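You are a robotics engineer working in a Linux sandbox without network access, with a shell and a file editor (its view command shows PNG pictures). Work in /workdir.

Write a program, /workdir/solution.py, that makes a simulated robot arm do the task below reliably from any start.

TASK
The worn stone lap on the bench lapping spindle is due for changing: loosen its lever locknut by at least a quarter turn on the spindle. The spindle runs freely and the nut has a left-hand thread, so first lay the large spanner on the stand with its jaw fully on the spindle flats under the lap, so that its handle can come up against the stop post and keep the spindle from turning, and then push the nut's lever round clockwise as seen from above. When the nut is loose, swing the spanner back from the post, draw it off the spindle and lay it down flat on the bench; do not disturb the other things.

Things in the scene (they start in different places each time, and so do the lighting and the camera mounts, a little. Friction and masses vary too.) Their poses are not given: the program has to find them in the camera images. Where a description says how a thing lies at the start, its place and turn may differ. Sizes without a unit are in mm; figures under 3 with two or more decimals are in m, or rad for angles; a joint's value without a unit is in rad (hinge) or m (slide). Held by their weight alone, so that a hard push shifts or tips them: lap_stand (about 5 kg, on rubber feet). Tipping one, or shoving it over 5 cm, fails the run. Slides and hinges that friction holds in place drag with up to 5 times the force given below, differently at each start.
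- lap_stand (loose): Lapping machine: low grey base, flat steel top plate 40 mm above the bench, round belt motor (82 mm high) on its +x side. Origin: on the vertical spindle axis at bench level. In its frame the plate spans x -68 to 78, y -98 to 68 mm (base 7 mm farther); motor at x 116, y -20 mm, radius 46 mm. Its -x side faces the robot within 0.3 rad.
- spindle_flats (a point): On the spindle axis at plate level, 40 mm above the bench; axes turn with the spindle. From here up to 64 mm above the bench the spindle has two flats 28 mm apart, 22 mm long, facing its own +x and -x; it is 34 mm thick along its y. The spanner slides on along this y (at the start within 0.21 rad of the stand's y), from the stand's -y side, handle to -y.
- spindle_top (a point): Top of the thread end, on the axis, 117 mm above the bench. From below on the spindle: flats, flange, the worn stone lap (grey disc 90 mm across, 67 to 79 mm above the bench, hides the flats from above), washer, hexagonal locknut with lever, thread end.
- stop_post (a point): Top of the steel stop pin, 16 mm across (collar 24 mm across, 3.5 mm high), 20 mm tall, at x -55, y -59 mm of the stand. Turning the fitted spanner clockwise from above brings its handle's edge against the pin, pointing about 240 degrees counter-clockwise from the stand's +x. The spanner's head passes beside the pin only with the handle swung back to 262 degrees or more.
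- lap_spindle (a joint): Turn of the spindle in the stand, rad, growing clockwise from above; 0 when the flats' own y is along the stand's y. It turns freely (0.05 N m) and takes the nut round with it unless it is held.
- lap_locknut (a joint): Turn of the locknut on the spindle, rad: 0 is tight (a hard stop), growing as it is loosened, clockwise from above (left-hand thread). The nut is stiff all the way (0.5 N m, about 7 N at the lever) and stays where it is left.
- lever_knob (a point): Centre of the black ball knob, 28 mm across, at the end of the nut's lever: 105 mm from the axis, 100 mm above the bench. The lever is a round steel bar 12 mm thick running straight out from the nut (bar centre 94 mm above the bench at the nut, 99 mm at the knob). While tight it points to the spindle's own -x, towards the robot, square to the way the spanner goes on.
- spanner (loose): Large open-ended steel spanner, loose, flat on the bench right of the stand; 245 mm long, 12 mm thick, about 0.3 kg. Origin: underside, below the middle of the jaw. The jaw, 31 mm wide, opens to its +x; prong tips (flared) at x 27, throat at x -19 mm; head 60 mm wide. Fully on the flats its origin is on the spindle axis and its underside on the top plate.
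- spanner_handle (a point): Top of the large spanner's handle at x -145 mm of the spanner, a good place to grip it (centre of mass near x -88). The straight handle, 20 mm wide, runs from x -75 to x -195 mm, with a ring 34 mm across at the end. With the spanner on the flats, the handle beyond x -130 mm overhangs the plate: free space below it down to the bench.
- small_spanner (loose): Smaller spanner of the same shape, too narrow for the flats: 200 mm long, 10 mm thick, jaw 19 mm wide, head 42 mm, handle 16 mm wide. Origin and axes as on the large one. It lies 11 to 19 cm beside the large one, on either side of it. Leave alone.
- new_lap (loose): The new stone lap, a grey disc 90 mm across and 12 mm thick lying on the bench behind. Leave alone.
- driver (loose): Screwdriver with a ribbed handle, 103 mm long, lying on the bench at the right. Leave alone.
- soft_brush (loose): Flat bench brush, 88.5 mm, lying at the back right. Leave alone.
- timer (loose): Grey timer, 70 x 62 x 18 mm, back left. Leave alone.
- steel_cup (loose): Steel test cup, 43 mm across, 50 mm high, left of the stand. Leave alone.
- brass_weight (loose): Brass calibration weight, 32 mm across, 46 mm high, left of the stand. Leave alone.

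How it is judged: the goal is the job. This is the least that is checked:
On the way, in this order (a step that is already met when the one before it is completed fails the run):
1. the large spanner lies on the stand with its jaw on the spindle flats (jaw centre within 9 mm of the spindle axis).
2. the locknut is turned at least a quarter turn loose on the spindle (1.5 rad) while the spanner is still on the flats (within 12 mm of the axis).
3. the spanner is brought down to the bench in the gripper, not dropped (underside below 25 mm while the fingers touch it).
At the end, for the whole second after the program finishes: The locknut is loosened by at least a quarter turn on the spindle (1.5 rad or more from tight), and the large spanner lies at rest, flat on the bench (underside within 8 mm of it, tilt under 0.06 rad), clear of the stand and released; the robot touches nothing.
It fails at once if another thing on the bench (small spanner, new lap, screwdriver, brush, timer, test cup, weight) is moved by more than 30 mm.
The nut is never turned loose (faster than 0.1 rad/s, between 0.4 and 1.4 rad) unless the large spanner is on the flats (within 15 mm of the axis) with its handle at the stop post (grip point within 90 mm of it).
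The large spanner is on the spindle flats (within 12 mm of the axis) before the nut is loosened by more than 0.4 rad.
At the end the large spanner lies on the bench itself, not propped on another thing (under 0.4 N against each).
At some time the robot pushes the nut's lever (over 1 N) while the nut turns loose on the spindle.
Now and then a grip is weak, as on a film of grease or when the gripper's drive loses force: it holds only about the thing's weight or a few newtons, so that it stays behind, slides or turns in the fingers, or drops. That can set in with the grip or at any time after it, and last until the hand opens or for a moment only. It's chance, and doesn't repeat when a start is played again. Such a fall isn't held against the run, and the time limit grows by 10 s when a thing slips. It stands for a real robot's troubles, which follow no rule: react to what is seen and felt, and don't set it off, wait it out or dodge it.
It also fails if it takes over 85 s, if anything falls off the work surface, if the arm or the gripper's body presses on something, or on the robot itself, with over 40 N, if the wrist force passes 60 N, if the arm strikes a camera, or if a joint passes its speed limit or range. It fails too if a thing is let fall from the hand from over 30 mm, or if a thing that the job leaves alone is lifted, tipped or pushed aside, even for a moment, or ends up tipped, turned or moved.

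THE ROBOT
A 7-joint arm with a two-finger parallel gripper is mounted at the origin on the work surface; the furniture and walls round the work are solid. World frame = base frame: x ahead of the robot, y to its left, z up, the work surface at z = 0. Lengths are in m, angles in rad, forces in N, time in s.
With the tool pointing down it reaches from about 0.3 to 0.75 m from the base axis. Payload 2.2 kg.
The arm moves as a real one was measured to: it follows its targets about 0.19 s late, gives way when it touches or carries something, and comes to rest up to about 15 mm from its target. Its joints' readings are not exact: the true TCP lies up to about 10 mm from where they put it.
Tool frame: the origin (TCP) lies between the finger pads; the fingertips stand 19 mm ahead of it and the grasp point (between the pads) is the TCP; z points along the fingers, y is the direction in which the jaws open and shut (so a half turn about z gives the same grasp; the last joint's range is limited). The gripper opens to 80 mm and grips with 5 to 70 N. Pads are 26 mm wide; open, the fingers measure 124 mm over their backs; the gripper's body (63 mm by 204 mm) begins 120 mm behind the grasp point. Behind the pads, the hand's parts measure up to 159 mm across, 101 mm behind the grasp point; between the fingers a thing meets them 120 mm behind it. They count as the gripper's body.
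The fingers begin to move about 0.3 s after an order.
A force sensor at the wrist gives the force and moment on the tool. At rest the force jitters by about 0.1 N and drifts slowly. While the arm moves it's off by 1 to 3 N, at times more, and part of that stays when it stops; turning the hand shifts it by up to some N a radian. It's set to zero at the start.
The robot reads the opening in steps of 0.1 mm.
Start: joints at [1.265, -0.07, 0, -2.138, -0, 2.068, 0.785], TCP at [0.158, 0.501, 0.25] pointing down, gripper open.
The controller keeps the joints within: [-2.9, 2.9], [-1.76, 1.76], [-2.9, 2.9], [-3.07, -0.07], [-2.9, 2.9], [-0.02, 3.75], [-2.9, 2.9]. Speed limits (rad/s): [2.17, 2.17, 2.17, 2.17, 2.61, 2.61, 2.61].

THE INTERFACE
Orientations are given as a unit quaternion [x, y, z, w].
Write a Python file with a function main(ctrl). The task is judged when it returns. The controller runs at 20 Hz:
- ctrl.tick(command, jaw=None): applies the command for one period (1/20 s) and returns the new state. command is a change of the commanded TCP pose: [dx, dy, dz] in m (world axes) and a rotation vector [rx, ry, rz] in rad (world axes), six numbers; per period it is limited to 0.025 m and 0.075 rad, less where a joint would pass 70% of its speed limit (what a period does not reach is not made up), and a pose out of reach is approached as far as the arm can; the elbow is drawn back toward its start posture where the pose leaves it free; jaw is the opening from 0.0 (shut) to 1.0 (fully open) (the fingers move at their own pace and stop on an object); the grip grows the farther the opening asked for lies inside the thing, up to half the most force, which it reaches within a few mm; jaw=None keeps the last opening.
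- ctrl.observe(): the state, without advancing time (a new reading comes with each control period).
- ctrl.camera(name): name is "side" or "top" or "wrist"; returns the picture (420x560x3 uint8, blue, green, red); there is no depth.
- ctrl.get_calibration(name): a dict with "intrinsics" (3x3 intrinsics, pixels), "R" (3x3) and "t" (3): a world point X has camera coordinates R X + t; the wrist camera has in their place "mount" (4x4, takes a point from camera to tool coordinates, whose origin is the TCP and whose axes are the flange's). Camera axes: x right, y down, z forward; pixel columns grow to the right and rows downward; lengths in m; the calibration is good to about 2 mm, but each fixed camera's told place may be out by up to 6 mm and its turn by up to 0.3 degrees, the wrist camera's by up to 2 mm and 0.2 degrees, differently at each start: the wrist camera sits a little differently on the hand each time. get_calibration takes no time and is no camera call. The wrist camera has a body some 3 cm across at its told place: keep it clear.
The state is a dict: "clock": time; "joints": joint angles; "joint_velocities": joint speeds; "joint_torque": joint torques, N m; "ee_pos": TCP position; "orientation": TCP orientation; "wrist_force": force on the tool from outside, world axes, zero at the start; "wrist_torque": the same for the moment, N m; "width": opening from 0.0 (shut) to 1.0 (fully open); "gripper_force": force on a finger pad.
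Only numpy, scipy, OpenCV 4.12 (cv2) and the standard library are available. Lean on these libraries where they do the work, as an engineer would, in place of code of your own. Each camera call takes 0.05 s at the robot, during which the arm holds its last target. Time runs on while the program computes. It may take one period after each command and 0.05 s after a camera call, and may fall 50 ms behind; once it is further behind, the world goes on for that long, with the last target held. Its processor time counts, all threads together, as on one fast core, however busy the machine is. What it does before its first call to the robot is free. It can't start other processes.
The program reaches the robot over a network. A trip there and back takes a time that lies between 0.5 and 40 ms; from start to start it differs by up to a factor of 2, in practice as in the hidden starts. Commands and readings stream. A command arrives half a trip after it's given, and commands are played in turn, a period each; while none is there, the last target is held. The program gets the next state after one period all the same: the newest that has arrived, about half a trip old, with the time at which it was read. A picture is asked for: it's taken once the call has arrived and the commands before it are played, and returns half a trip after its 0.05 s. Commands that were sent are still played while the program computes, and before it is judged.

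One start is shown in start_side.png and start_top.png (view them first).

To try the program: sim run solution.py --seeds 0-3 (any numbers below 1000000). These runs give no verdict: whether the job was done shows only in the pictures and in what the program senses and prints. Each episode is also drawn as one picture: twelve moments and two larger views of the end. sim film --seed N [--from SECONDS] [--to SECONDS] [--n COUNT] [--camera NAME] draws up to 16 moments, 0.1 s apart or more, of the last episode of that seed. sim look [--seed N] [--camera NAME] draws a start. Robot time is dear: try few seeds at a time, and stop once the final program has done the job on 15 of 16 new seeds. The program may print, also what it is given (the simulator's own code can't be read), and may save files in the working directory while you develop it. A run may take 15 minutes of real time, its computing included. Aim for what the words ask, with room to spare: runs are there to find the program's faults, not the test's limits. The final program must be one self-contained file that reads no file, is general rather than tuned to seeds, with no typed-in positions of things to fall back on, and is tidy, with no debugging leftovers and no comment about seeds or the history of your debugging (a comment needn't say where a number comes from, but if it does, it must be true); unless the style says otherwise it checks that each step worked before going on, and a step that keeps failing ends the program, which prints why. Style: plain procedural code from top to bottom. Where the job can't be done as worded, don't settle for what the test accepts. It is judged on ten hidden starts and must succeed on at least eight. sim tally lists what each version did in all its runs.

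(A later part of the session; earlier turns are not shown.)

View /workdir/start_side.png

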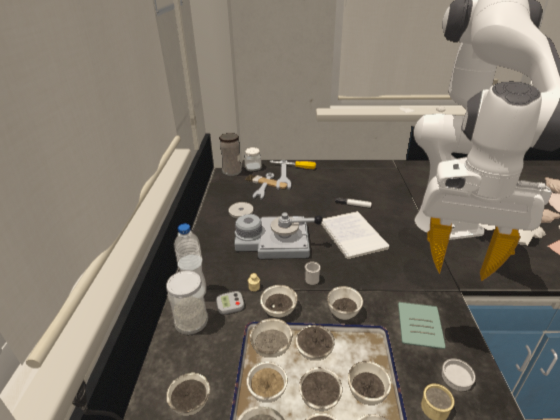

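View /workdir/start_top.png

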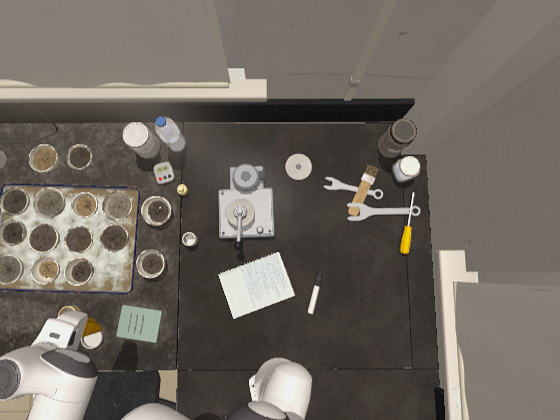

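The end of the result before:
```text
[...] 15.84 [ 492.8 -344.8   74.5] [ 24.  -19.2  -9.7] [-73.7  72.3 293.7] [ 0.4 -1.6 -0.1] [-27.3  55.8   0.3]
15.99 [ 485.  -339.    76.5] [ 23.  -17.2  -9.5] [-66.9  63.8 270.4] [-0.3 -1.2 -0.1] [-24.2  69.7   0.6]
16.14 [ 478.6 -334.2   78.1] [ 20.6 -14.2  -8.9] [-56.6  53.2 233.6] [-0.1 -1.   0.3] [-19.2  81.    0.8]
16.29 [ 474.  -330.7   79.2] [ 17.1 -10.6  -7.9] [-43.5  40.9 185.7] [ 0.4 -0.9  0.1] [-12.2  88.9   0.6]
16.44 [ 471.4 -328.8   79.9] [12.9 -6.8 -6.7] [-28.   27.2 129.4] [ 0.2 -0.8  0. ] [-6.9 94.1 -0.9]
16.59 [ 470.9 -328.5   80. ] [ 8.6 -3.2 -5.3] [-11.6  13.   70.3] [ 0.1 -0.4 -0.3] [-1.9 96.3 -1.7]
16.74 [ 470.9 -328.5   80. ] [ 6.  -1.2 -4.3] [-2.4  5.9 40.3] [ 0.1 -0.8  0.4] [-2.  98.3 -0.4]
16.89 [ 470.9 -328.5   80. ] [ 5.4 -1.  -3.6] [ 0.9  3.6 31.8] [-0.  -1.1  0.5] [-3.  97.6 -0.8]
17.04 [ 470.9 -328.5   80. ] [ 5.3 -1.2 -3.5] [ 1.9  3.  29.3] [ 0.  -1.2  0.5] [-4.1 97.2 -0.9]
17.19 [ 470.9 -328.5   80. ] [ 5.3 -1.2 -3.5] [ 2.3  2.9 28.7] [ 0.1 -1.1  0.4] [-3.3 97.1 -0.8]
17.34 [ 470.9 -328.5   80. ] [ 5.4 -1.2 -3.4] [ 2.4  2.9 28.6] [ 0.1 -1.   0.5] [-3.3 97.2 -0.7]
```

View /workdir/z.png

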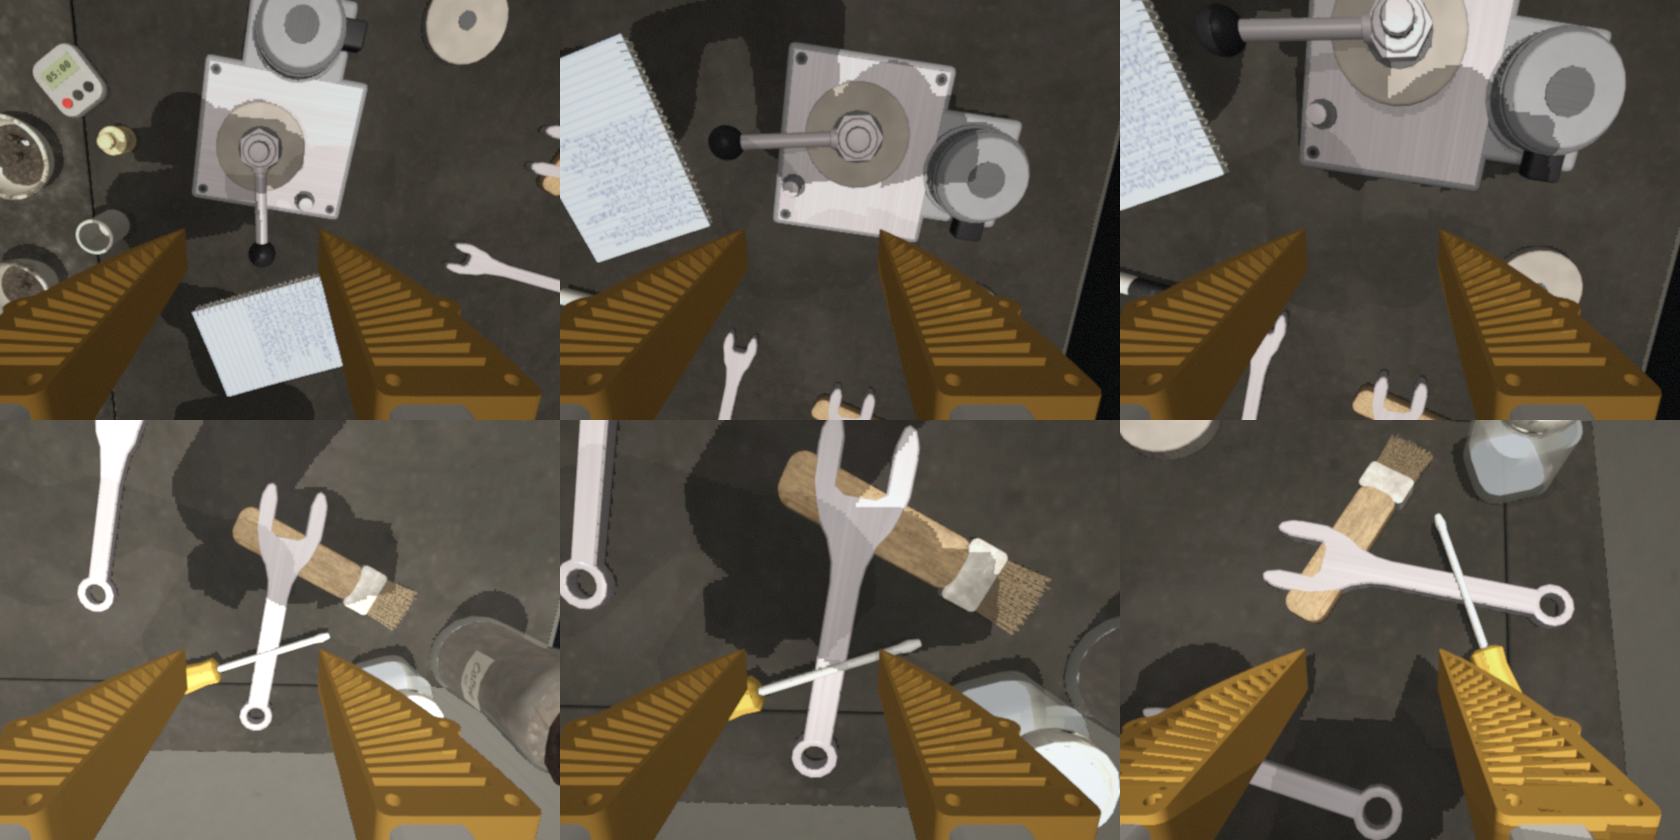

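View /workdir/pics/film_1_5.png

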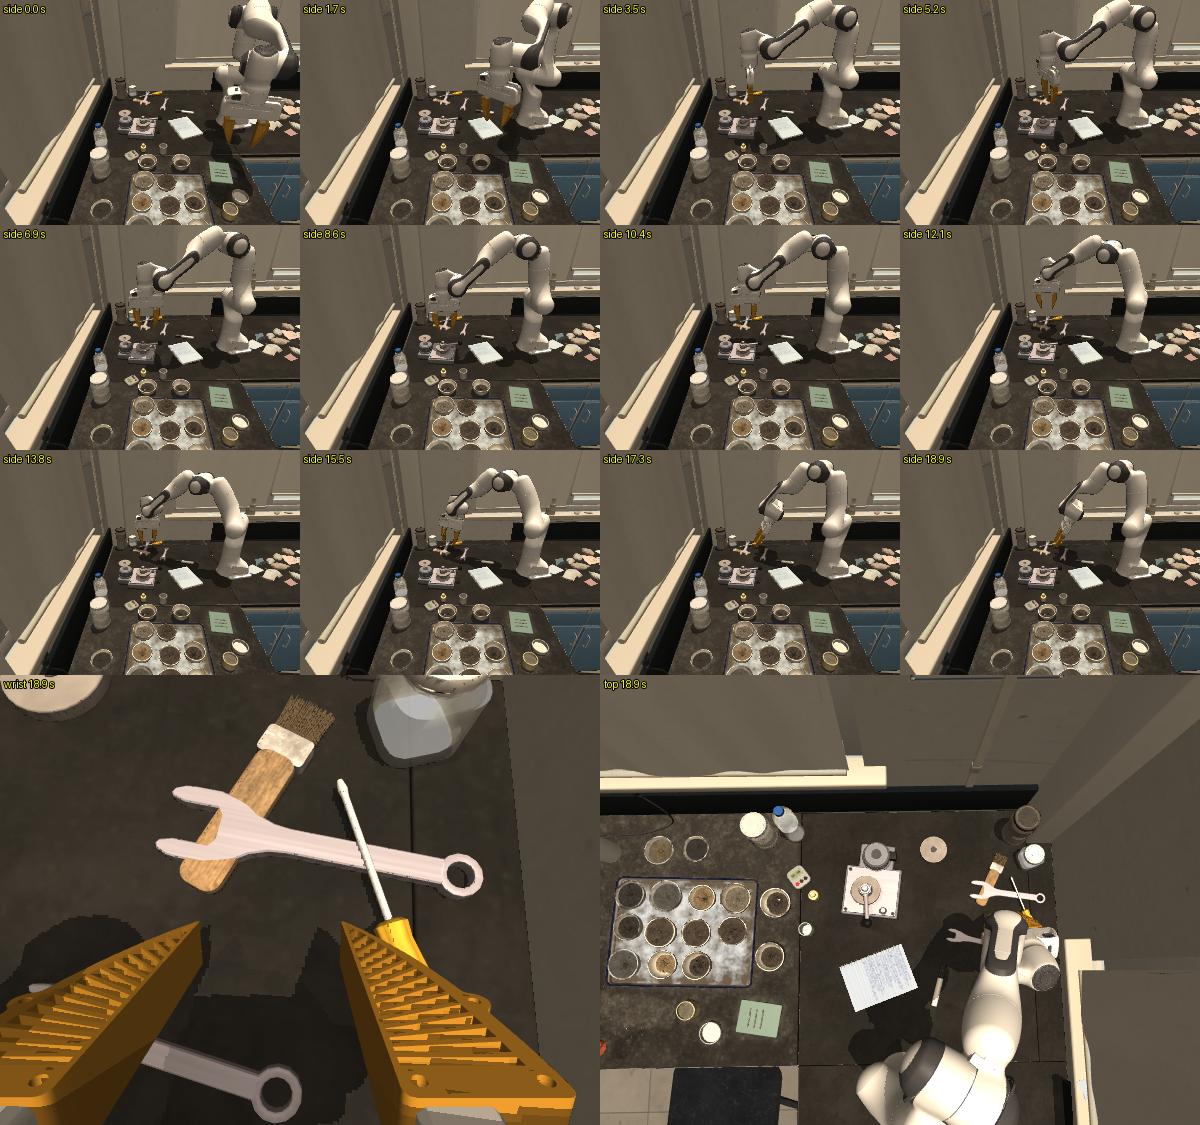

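```bash
cd /workdir; cat > u.py <<'E'
import cv2,numpy as np,pickle
from scipy.spatial.transform import Rotation as Rot
def wP(cal,s):
    T=np.eye(4);T[:3,:3]=Rot.from_quat(s['orientation']).as_matrix();T[:3,3]=s['ee_pos']
    return cal['wrist']['intrinsics']@np.linalg.inv(T@cal['wrist']['mount'])[:3]
def fP(c): return c['intrinsics']@np.c_[c['R'],c['t']]
def bp(P,uv,z):
    H=np.c_[P[:,:2],P[:,2]*z+P[:,3]];q=np.linalg.solve(H,[*uv,1]);return q[:2]/q[2]
def rect(im,P,o,a,z,xr,yr,k,grid=True):
    c,s=np.cos(a),np.sin(a)
    A=np.array([[c,-s,o[0]],[s,c,o[1]],[0,0,1]])@np.array([[1e-3/k,0,xr[0]*1e-3],[0,-1e-3/k,yr[1]*1e-3],[0,0,1]])
    H=np.c_[P[:,:2],P[:,2]*z+P[:,3]]@A
    r=cv2.warpPerspective(im,H,((xr[1]-xr[0])*k,(yr[1]-yr[0])*k),flags=cv2.WARP_INVERSE_MAP|cv2.INTER_CUBIC)
    if grid:
      for x in range(xr[0],xr[1],10):
        cv2.putText(r,str(x),((x-xr[0])*k,10),0,.35,(0,255,0))
        for y in range(yr[0],yr[1],10):
            cv2.circle(r,((x-xr[0])*k,(yr[1]-y)*k),1,(0,0,255),-1)
            cv2.putText(r,str(y),(0,(yr[1]-y)*k),0,.35,(0,255,0))
    return r
def tri(Ps,uvs):
    A=np.vstack([[u*P[2]-P[0],v*P[2]-P[1]] for P,(u,v) in zip(Ps,uvs)]);x=np.linalg.svd(A)[2][-1];return x[:3]/x[3]
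E
python3 -c "
from u import *
D=pickle.load(open('d/ex1.pkl','rb'));cal=D['cal']
P=[wP(cal,w[1]) for w in D['w']]
print('ring',tri(P[3:6],[(256,296),(254.5,337),(433,185)]))
print('top',tri(P[0:3],[(259,151),(297,138),(277,14)]))
print('knob',tri(P[0:3],[(261.5,254),(165,142),(100,29)]))
T,S=fP(cal['top']),fP(cal['side'])
r=bp(P[4],(254.5,337),.012);j=(bp(P[4],(272,0),.012)+bp(P[4],(351,8),.012))/2;d=(j-r);print(np.linalg.norm(d));a=np.arctan2(d[1],d[0]);o=j-.027*d/np.linalg.norm(d)
cv2.imwrite('z.png',np.vstack([rect(D['w'][i][0],P[i],o,a,.012,(-230,40),(-40,40),5) for i in (3,4,5)]))
o=bp(P[1],(297,138),.117);d=bp(P[1],(381,79),.04)-bp(P[1],(242,58),.04);a=np.arctan2(d[1],d[0])
cv2.imwrite('z2.png',np.hstack([cv2.resize(D['w'][1][0][20:260,130:480],None,fx=3,fy=3,interpolation=cv2.INTER_CUBIC),cv2.resize(D['w'][0][0][40:280,180:380],None,fx=3,fy=3,interpolation=cv2.INTER_CUBIC)]))
c,s=np.cos(a),np.sin(a)
for uv,z in [((381,79),.04),((242,58),.04),((225,214),.04),((234,185),.06),((426,180),.082)]: print(np.array([[c,s],[-s,c]])@(bp(P[1],uv,z)-o))
cv2.imwrite('z3.png',np.hstack([cv2.resize(D[k],None,fx=1.5,fy=1.5) for k in ('top','side')]))
"
```

View /workdir/z.png

View /workdir/z2.png

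View /workdir/z3.png

```text
ring [ 0.54515159 -0.4649419   0.01387248]
top [0.57676483 0.10006947 0.12140348]
knob [0.4713352  0.09742599 0.10342695]
0.22963133539712918
[0.07328107 0.05966033]
[-0.05774139  0.05966033]
[-0.05920294 -0.09313847]
[-0.05048606 -0.0560674 ]
[ 0.12047051 -0.0222038 ]
```

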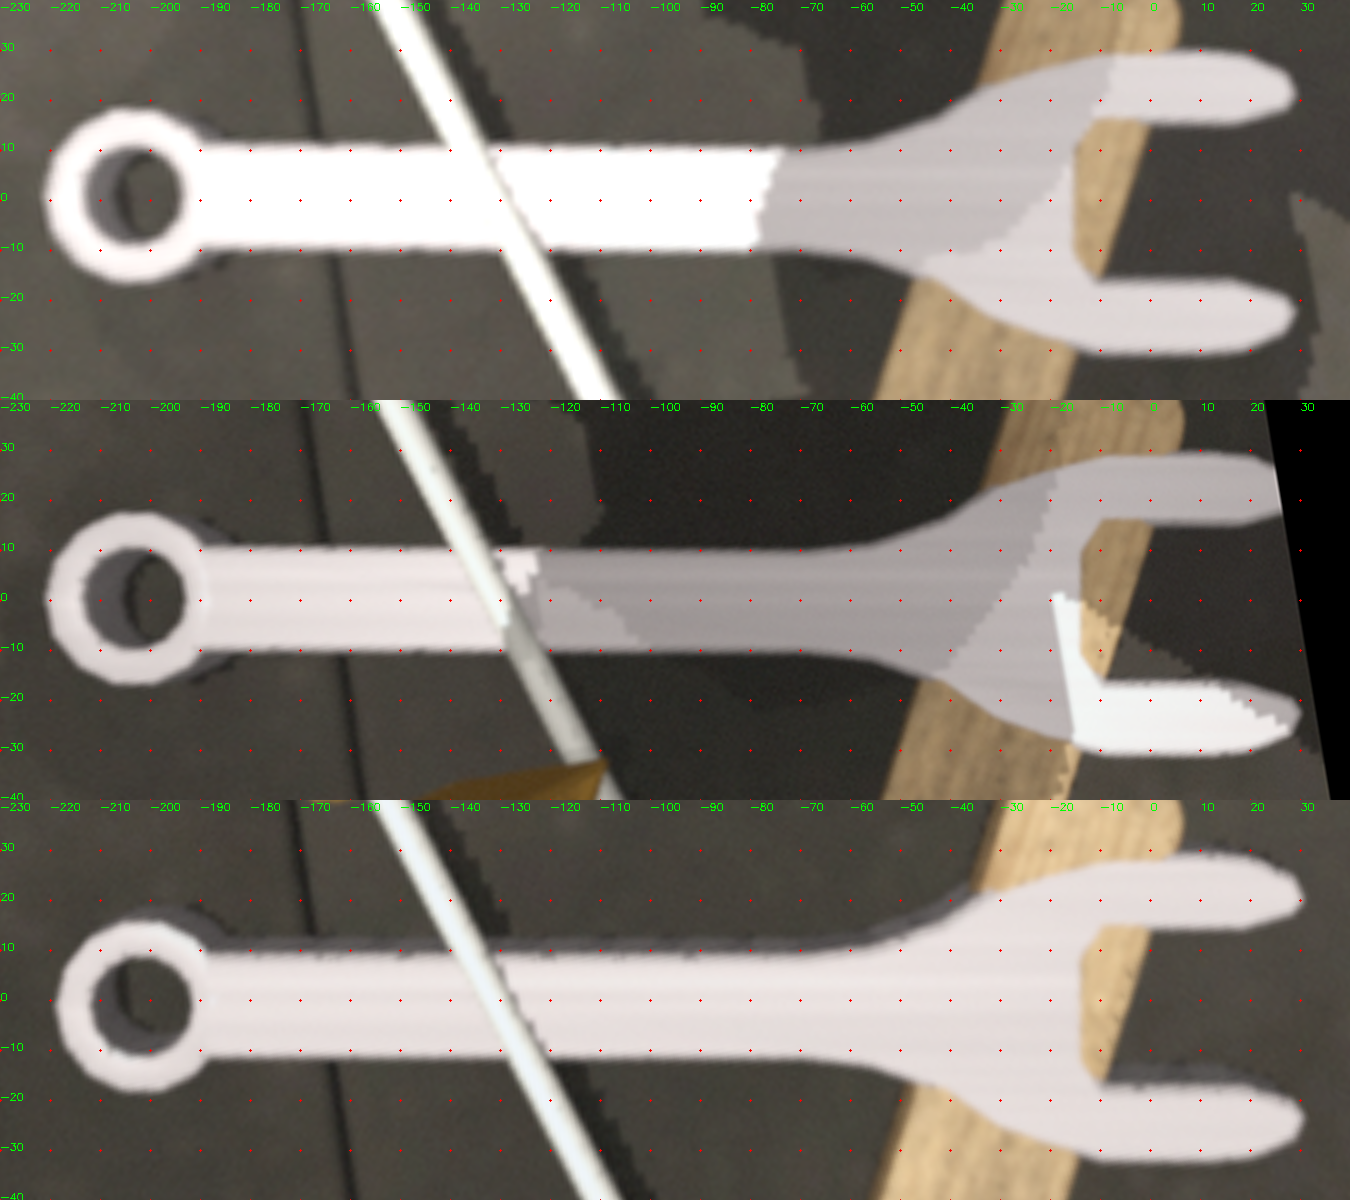

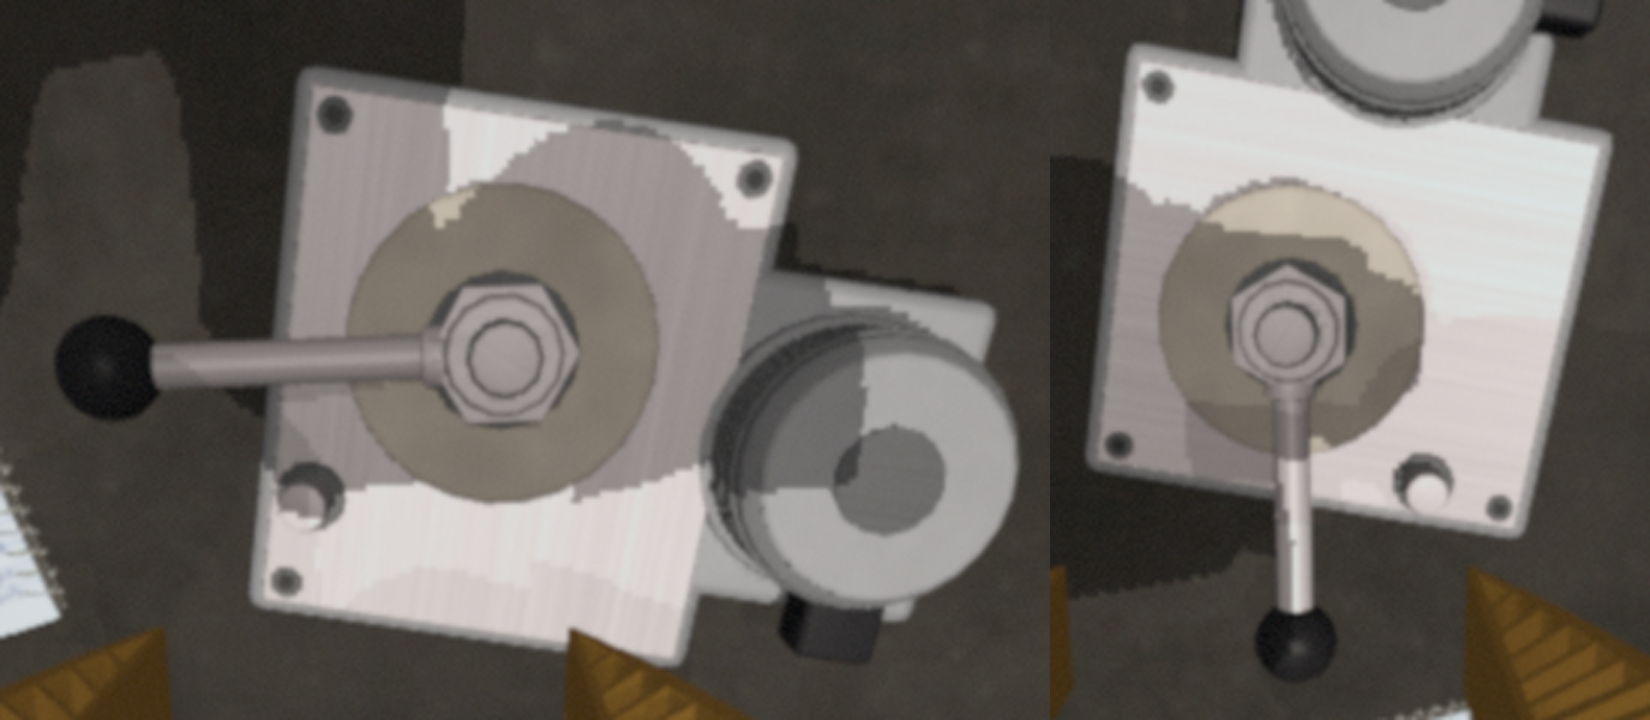

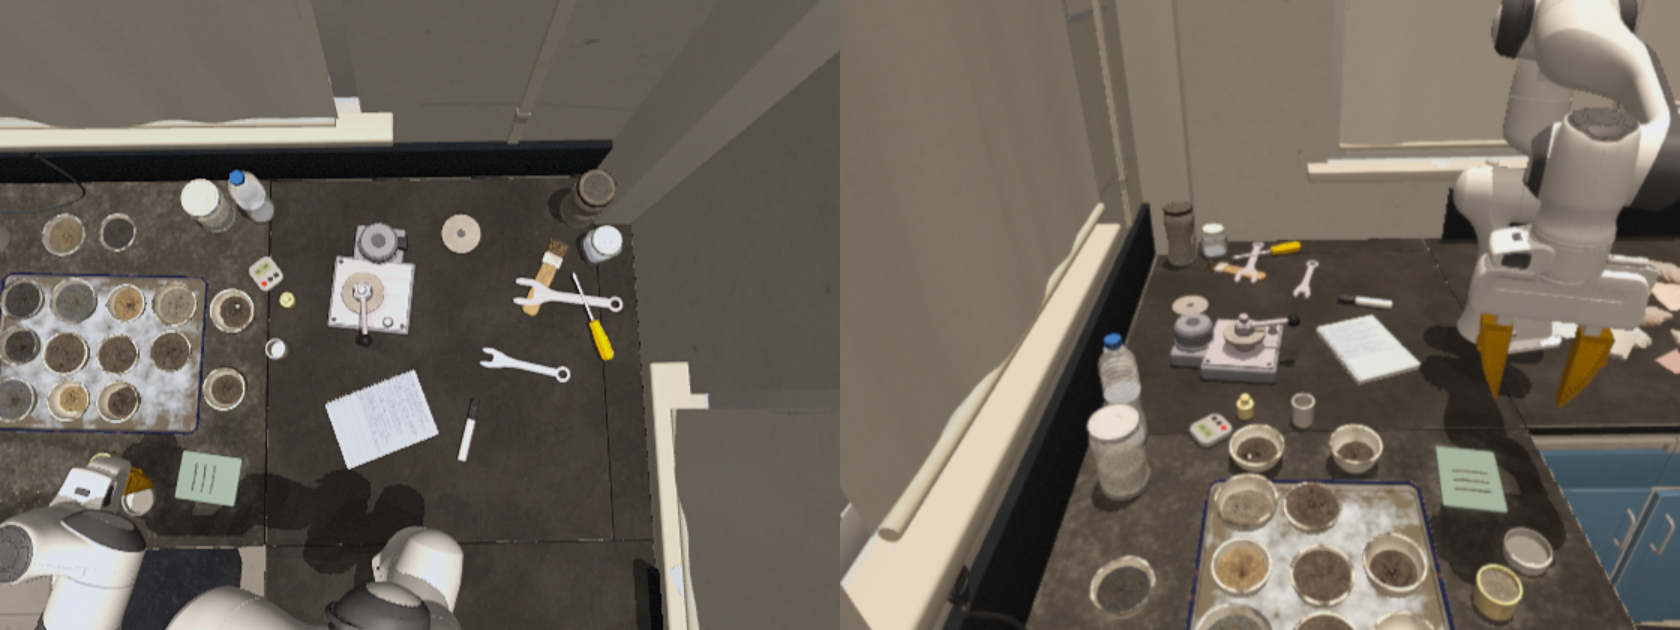

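```bash
cd /workdir; cat > p1.py <<'E'
"""Hold the lapping spindle with the large spanner, loosen its locknut, lay the spanner down.

Poses are 4x4 matrices in the world frame. The top camera finds things roughly; the wrist
camera measures them in the frame of the arm's own readings, so that their errors cancel.
"""
import cv2
import numpy as np
from scipy.ndimage import map_coordinates
from scipy.optimize import least_squares
from scipy.spatial.transform import Rotation

MM = 0.001
DEG = np.pi / 180
PERIOD = 0.05

# The stand, in its own frame.
PLATE_Z = 0.040
PLATE = MM * np.array([(-68, -98), (78, -98), (78, 68), (-68, 68)])
BASE = MM * np.array([(-75, -105), (85, -105), (85, 75), (-75, 75)])
STAND = MM * np.array([(-75, -105), (85, -105), (85, -72), (160, -72),
                       (160, 32), (85, 32), (85, 75), (-75, 75)])
SCREWS = MM * np.array([(-60, 60), (70, 60), (-60, -90)])
KNOB_ARM, KNOB_Z, KNOB_RADIUS = 0.105, 0.100, 0.014

# The large spanner, in its own frame; the outline runs counter-clockwise.
THICKNESS = 0.012
RING_X, BALANCE_X = -0.2055, -0.088
HALF_OUTLINE = np.vstack([
    MM * np.array([(-19, 10), (-14, 15.5), (12, 15.5), (18, 16.5), (23, 19), (25, 22),
                   (23, 25.5), (18, 28.3), (12, 29.7), (-12, 29.7), (-24, 27), (-35, 22.5),
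                   (-46, 16), (-58, 11.8), (-74, 10)]),
    [(RING_X + 0.017 * np.cos(a), 0.017 * np.sin(a)) for a in DEG * np.arange(36, 180, 22)]])
SPANNER = np.vstack([HALF_OUTLINE, HALF_OUTLINE[::-1] * (1, -1)])


# ---------------------------------------------------------------- geometry

def pose_at(x=0.0, y=0.0, z=0.0, yaw=0.0, pitch=0.0, roll=0.0):
    pose = np.eye(4)
    pose[:3, :3] = Rotation.from_euler("ZYX", [yaw, pitch, roll]).as_matrix()
    pose[:3, 3] = x, y, z
    return pose


def yaw_of(pose):
    return np.arctan2(pose[1, 0], pose[0, 0])


def tilt_of(pose):
    return np.arccos(np.clip(pose[2, 2], -1, 1))


def wrap(angle):
    return (angle + np.pi) % (2 * np.pi) - np.pi


def relative(frame, pose):
    return np.linalg.solve(frame, pose)


def transform(pose, points):
    return np.asarray(points) @ pose[:3, :3].T + pose[:3, 3]


def difference(pose, start):
    """Shift and rotation vector, in world axes, that lead from start to pose."""
    turn = Rotation.from_matrix(pose[:3, :3] @ start[:3, :3].T)
    return np.r_[pose[:3, 3] - start[:3, 3], turn.as_rotvec()]


def displaced(pose, change):
    moved = pose.copy()
    moved[:3, 3] += change[:3]
    moved[:3, :3] = Rotation.from_rotvec(change[3:]).as_matrix() @ pose[:3, :3]
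    return moved


def raised(pose, height):
    return pose_at(z=height) @ pose


def at_height(points, z):
    return np.c_[points, np.full(len(points), z)]


def polygon_edges(corners, z, spacing):
    """Rows of (point, outward normal) along a level counter-clockwise polygon."""
    rows = []
    for a, b in zip(corners, np.roll(corners, -1, axis=0)):
        length = np.linalg.norm(b - a)
        count = max(1, round(length / spacing))
        along = (b - a) / length
        rows += [[*(a + (b - a) * (i + 0.5) / count), z, along[1], -along[0], 0]
                 for i in range(count)]
    return np.array(rows)


def circle_edges(centre, radius, z, count):
    """Rows of (point, inward normal) along a level circle."""
    angles = np.linspace(0, 2 * np.pi, count, endpoint=False)
    outward = np.c_[np.cos(angles), np.sin(angles)]
    return np.c_[at_height(centre + radius * outward, z), at_height(-outward, 0)]


# Edge models: each normal points from the bright side of the edge to the dark side.
SPANNER_EDGES = np.vstack([polygon_edges(SPANNER, THICKNESS, 0.004),
                           circle_edges((RING_X, 0), 0.010, THICKNESS, 16)])
BASE_EDGES = polygon_edges(BASE, 0.031, 0.008)
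BASE_EDGES = BASE_EDGES[(BASE_EDGES[:, 3] < 0.5) | (abs(BASE_EDGES[:, 1] + 0.02) > 0.06)]
STAND_EDGES = np.vstack([BASE_EDGES[::2], circle_edges((0, 0), 0.045, 0.079, 48)]
                        + [circle_edges(screw, 0.005, PLATE_Z, 16) for screw in SCREWS])


# ---------------------------------------------------------------- vision

def make_view(picture, projection):
    """Steel stands out best in blue from the bench, from wood and from the orange fingers."""
    blue, _, red = cv2.split(picture.astype(np.float32))
    orange = ((red > 2.8 * blue) & (red > 45)).astype(np.uint8)
    return {"projection": projection, "picture": picture,
            "light": cv2.GaussianBlur(blue, (0, 0), 0.7),
            "hidden": cv2.dilate(orange, np.ones((5, 5), np.uint8))}


def project(view, points):
    image = points @ view["projection"][:, :3].T + view["projection"][:, 3]
    return image[..., :2] / image[..., 2:]


def sample(image, pixels, outside=0):
    return map_coordinates(image, [pixels[..., 1], pixels[..., 0]], order=1, cval=outside)


def plan_view(view, image, z):
    """The image resampled on the level plane z, over the work area (columns x, rows y)."""
    cell_to_world = np.array([[CELL, 0, AREA_CORNER[0]], [0, CELL, AREA_CORNER[1]],
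                              [0, 0, z], [0, 0, 1]])
    return cv2.warpPerspective(image, view["projection"] @ cell_to_world, AREA_CELLS,
                               flags=cv2.WARP_INVERSE_MAP | cv2.INTER_LINEAR)


def draw_shape(points, corner, size):
    """Share of each cell of a grid that a polygon covers."""
    fine = np.zeros((4 * size[1], 4 * size[0]), np.uint8)
    cv2.fillPoly(fine, [np.int32(4 * (points[:, :2] - corner) / CELL + 2)], 255)
    return cv2.resize(fine, tuple(size), interpolation=cv2.INTER_AREA) / np.float32(255)


def footprint(outline, pose):
    return draw_shape(transform(pose, at_height(outline, 0)), AREA_CORNER, AREA_CELLS)


def search_shape(view, outline, z, yaws, ignore=None):
    """Best place for a bright shape, with its face at height z, on the dark bench."""
    plan = plan_view(view, view["light"], z)
    bright = np.clip(plan / np.median(plan[plan > 0]) - 2.1, -0.6, 0.6) / 0.6
    if ignore is not None:
        bright[ignore] = 0
    best_score, best_pose = -np.inf, None
    for yaw in yaws:
        points = transform(pose_at(yaw=yaw), at_height(outline, 0))[:, :2]
        corner = points.min(axis=0) - 5 * CELL
        inside = draw_shape(points, corner, np.int32(np.ptp(points, axis=0) / CELL) + 11)
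        around = cv2.dilate(inside, np.ones((7, 7), np.uint8)) - inside
        template = (inside / inside.sum() - around / around.sum()) / 2
        _, score, _, cell = cv2.minMaxLoc(cv2.matchTemplate(bright, template, cv2.TM_CCORR))
        if score > best_score:
            best_score = score
            best_pose = pose_at(*(AREA_CORNER + CELL * np.array(cell) - corner), yaw=yaw)
    return best_pose, best_score


def match_edges(view, edges, pose, reach):
    """Look for each model edge within reach pixels along its normal.

    Returns the matched model points, the pixels found, the normals in the picture, and
    the number of model points that were in sight."""
    pixels = project(view, transform(pose, edges[:, :3]))
    normals = project(view, transform(pose, edges[:, :3] + MM * edges[:, 3:])) - pixels
    normals /= np.linalg.norm(normals, axis=1, keepdims=True)
    offsets = np.arange(-reach - 1, reach + 1.1, 0.25)
    lines = pixels[:, None] + offsets[:, None] * normals[:, None]
    light = sample(view["light"], lines)
    fall = light[:, :-8] - light[:, 8:]
    fall *= sample(view["hidden"], lines[:, 8:], 1) == 0
    best = np.argmax(fall * (1 - 0.4 * (offsets[4:-4] / reach) ** 2 * (reach > 4)), axis=1)
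    rows = np.arange(len(edges))
    in_sight = sample(view["hidden"], pixels, 1) == 0
    good = in_sight & (fall[rows, best] > 2 + 0.06 * light[rows, best])
    return edges[good, :3], lines[rows, best + 4][good], normals[good], in_sight.sum()


def fit_edges(view, edges, guess, doubt, reaches):
    """Fit an edge model to a picture; returns its pose and the share of edges that agree.

    doubt is how far the guess may be out, in its own x, y, z, yaw, pitch and roll."""
    def misses(change):
        pixels = project(view, transform(guess @ pose_at(*(change * doubt)), points))
        return np.r_[np.sum((pixels - found) * normals, axis=1), 0.5 * change]

    change = np.zeros(len(doubt))
    for reach in reaches:
        pose = guess @ pose_at(*(change * doubt))
        points, found, normals, in_sight = match_edges(view, edges, pose, reach)
        if len(points) < 12:
            return guess, 0.0
        change = least_squares(misses, change, loss="soft_l1" if reach > 4 else "cauchy",
                               f_scale=max(0.6, reach / 8), max_nfev=10).x
    agree = np.sum(abs(misses(change)[:len(points)]) < 1.5)
    return guess @ pose_at(*(change * doubt)), agree / in_sight


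def measure_stand(view, guess):
    rough, _ = fit_edges(view, BASE_EDGES, guess, (0.01, 0.01, 0.003, 0.05), (24, 12, 6))
    return fit_edges(view, STAND_EDGES, rough, (0.005, 0.005, 0.005, 0.02), (4, 3, 2))


def measure_lever(view, stand):
    """Direction of the lever in the stand's frame (a black ball at the end of a bright
    bar), or None if it can't be made out."""
    angles = DEG * np.arange(0, 360)
    turns = [stand @ pose_at(yaw=angle) for angle in angles]
    ball = np.vstack([circle_edges((KNOB_ARM, 0), r, KNOB_Z, 12)[:, :3] for r in (0.006, 0.011)])
    bar = np.array([(x, 0, KNOB_Z) for x in np.linspace(0.06, 0.085, 6)])
    darkness = np.array([transform(turn, ball) for turn in turns])
    shine = np.array([transform(turn, bar) for turn in turns])
    darkness = np.log(sample(view["light"], project(view, darkness), 255) + 5
                      + 255.0 * sample(view["hidden"], project(view, darkness))).mean(axis=1)
    shine = np.log(np.minimum(sample(view["light"], project(view, shine)), 90) + 5).mean(axis=1)
    best = np.argmax(shine - darkness)
    if shine[best] - darkness[best] < 0.8:
        return None
    rim = circle_edges((KNOB_ARM, 0), KNOB_RADIUS, KNOB_Z, 40)
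    lever, _ = fit_edges(view, rim, turns[best], (0.002, 0.0, 0.005, 0.05), (6, 3))
    return yaw_of(relative(stand, lever))
E
sed -i 's|^PERIOD = 0.05|PERIOD = 0.05\n\n# Grid for plan views of the bench in front of the robot.\nCELL = 0.003\nAREA_CORNER = np.array([0.2, -0.62])\nAREA_CELLS = (230, 340)|' p1.py
cat > t1.py <<'E'
from u import *; from p1 import *; import time
np.set_printoptions(precision=4,suppress=True,linewidth=200)
D=pickle.load(open('d/ex1.pkl','rb'));cal=D['cal']
def draw(v,items,k=2):
    im=cv2.resize(v['picture'],None,fx=k,fy=k,interpolation=cv2.INTER_CUBIC)
    for e,p in items:
        for q in project(v,transform(p,e[:,:3])): cv2.circle(im,tuple(np.int32(np.round((q+.5)*k-.5))),1,(0,0,255),-1)
    return im
o=[]
for im in [cv2.imread(f'pics/look_{i}.png') for i in range(1,9)]+[cv2.imread('start_top.png'),D['top']]:
    v=make_view(im,fP(cal['top']));t=time.process_time()
    st,a=search_shape(v,STAND,.04,np.arange(-.45,.46,.05));sp,b=search_shape(v,SPANNER,.012,DEG*np.arange(0,360,3))
    ig=cv2.dilate(footprint(SPANNER,sp),np.ones((5,5)))>0
    print(a,b,time.process_time()-t,'2nd',search_shape(v,SPANNER,.012,DEG*np.arange(0,360,3),ig)[1],search_shape(v,STAND,.04,np.arange(-.45,.46,.05),footprint(STAND,st)>0)[1],st[:2,3],sp[:2,3],yaw_of(sp))
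for i in range(6):
    v=make_view(D['w'][i][0],wP(cal,D['w'][i][1]));t=time.process_time()
    if i<3:
        p,q=measure_stand(v,st);l=measure_lever(v,p);print(p[:3,3],yaw_of(p),q,l,time.process_time()-t);o.append(draw(v,[(STAND_EDGES,p),(circle_edges((.105,0),.014,.1,30),p@pose_at(yaw=l))]))
    else:
        p,q=fit_edges(v,SPANNER_EDGES,sp,(.01,.01,.005,.05),(24,12,6,3));print(p[:3,3],yaw_of(p),q,time.process_time()-t);o.append(draw(v,[(SPANNER_EDGES,p)]))
cv2.imwrite('z.png',np.vstack([np.hstack([o[1][:560,200:1000],o[2][:560,100:900]]),np.hstack([o[3][:760,200:1000],o[4][:760,200:1000]])]))
E
python3 t1.py
```

View /workdir/z.png

```text
0.7933565378189087 0.7633861303329468 0.18522707100000013 2nd 0.5775774717330933 0.4435163140296936 [0.5727 0.1714] [ 0.6554 -0.1677] 1.4660765716752369
0.7786037921905518 0.7847304940223694 0.18143589799999993 2nd 0.5824078321456909 0.5557875037193298 [0.5492 0.2053] [ 0.5324 -0.2187] 1.4660765716752369
0.785688042640686 0.7972134351730347 0.1774016009999997 2nd 0.5585424304008484 0.5423198938369751 [0.6034 0.1898] [ 0.4503 -0.1575] 1.1519173063162575
0.8225538730621338 0.7889690399169922 0.18112803400000033 2nd 0.5627785921096802 0.5410589575767517 [0.5997 0.1576] [ 0.526  -0.1105] 1.8325957145940461
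0.7896336913108826 0.7654727697372437 0.1872770479999999 2nd 0.5752222537994385 0.3699396848678589 [0.6004 0.1088] [ 0.6017 -0.0769] 1.5707963267948963
0.8474083542823792 0.744683563709259 0.1778522119999999 2nd 0.5722389817237854 0.4645727574825287 [0.5671 0.102 ] [ 0.5731 -0.2531] 1.413716694115407
0.8259100914001465 0.8129507303237915 0.1828327820000002 2nd 0.5166194438934326 0.5015902519226074 [0.5521 0.09  ] [ 0.4193 -0.089 ] 1.6231562043547263
0.7650836706161499 0.713927686214447 0.1821694570000001 2nd 0.5166671872138977 0.5220852494239807 [0.5088 0.2435] [ 0.5123 -0.221 ] 1.5184364492350666
0.8029900789260864 0.7675822973251343 0.17451489799999997 2nd 0.4715934991836548 0.3844637870788574 [0.5127 0.1066] [ 0.5147 -0.2659] 1.5707963267948963
0.8473581075668335 0.7445471286773682 0.17822417800000068 2nd 0.5721163749694824 0.4645206928253174 [0.5671 0.102 ] [ 0.5731 -0.2531] 1.413716694115407
[0.5769 0.0986 0.0031] -0.151888267835979 0.9312977099236641 -2.963706021940927 0.06391487900000037
[0.5774 0.0997 0.0026] -0.15152947767649688 0.9612403100775194 -2.967168027481479 0.06440514099999994
[0.5784 0.1003 0.0019] -0.14667642098974845 0.9104477611940298 -2.9674418178702053 0.06580572000000018
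[ 0.5821 -0.2628  0.0031] 1.3853044076748158 0.9723756906077348 0.029673581000000837
[ 0.5825 -0.2621  0.0031] 1.3866789187005466 0.9606741573033708 0.03219324999999973
[ 0.5827 -0.2621  0.0019] 1.3897414742959824 0.9668508287292817 0.03313181000000043
```

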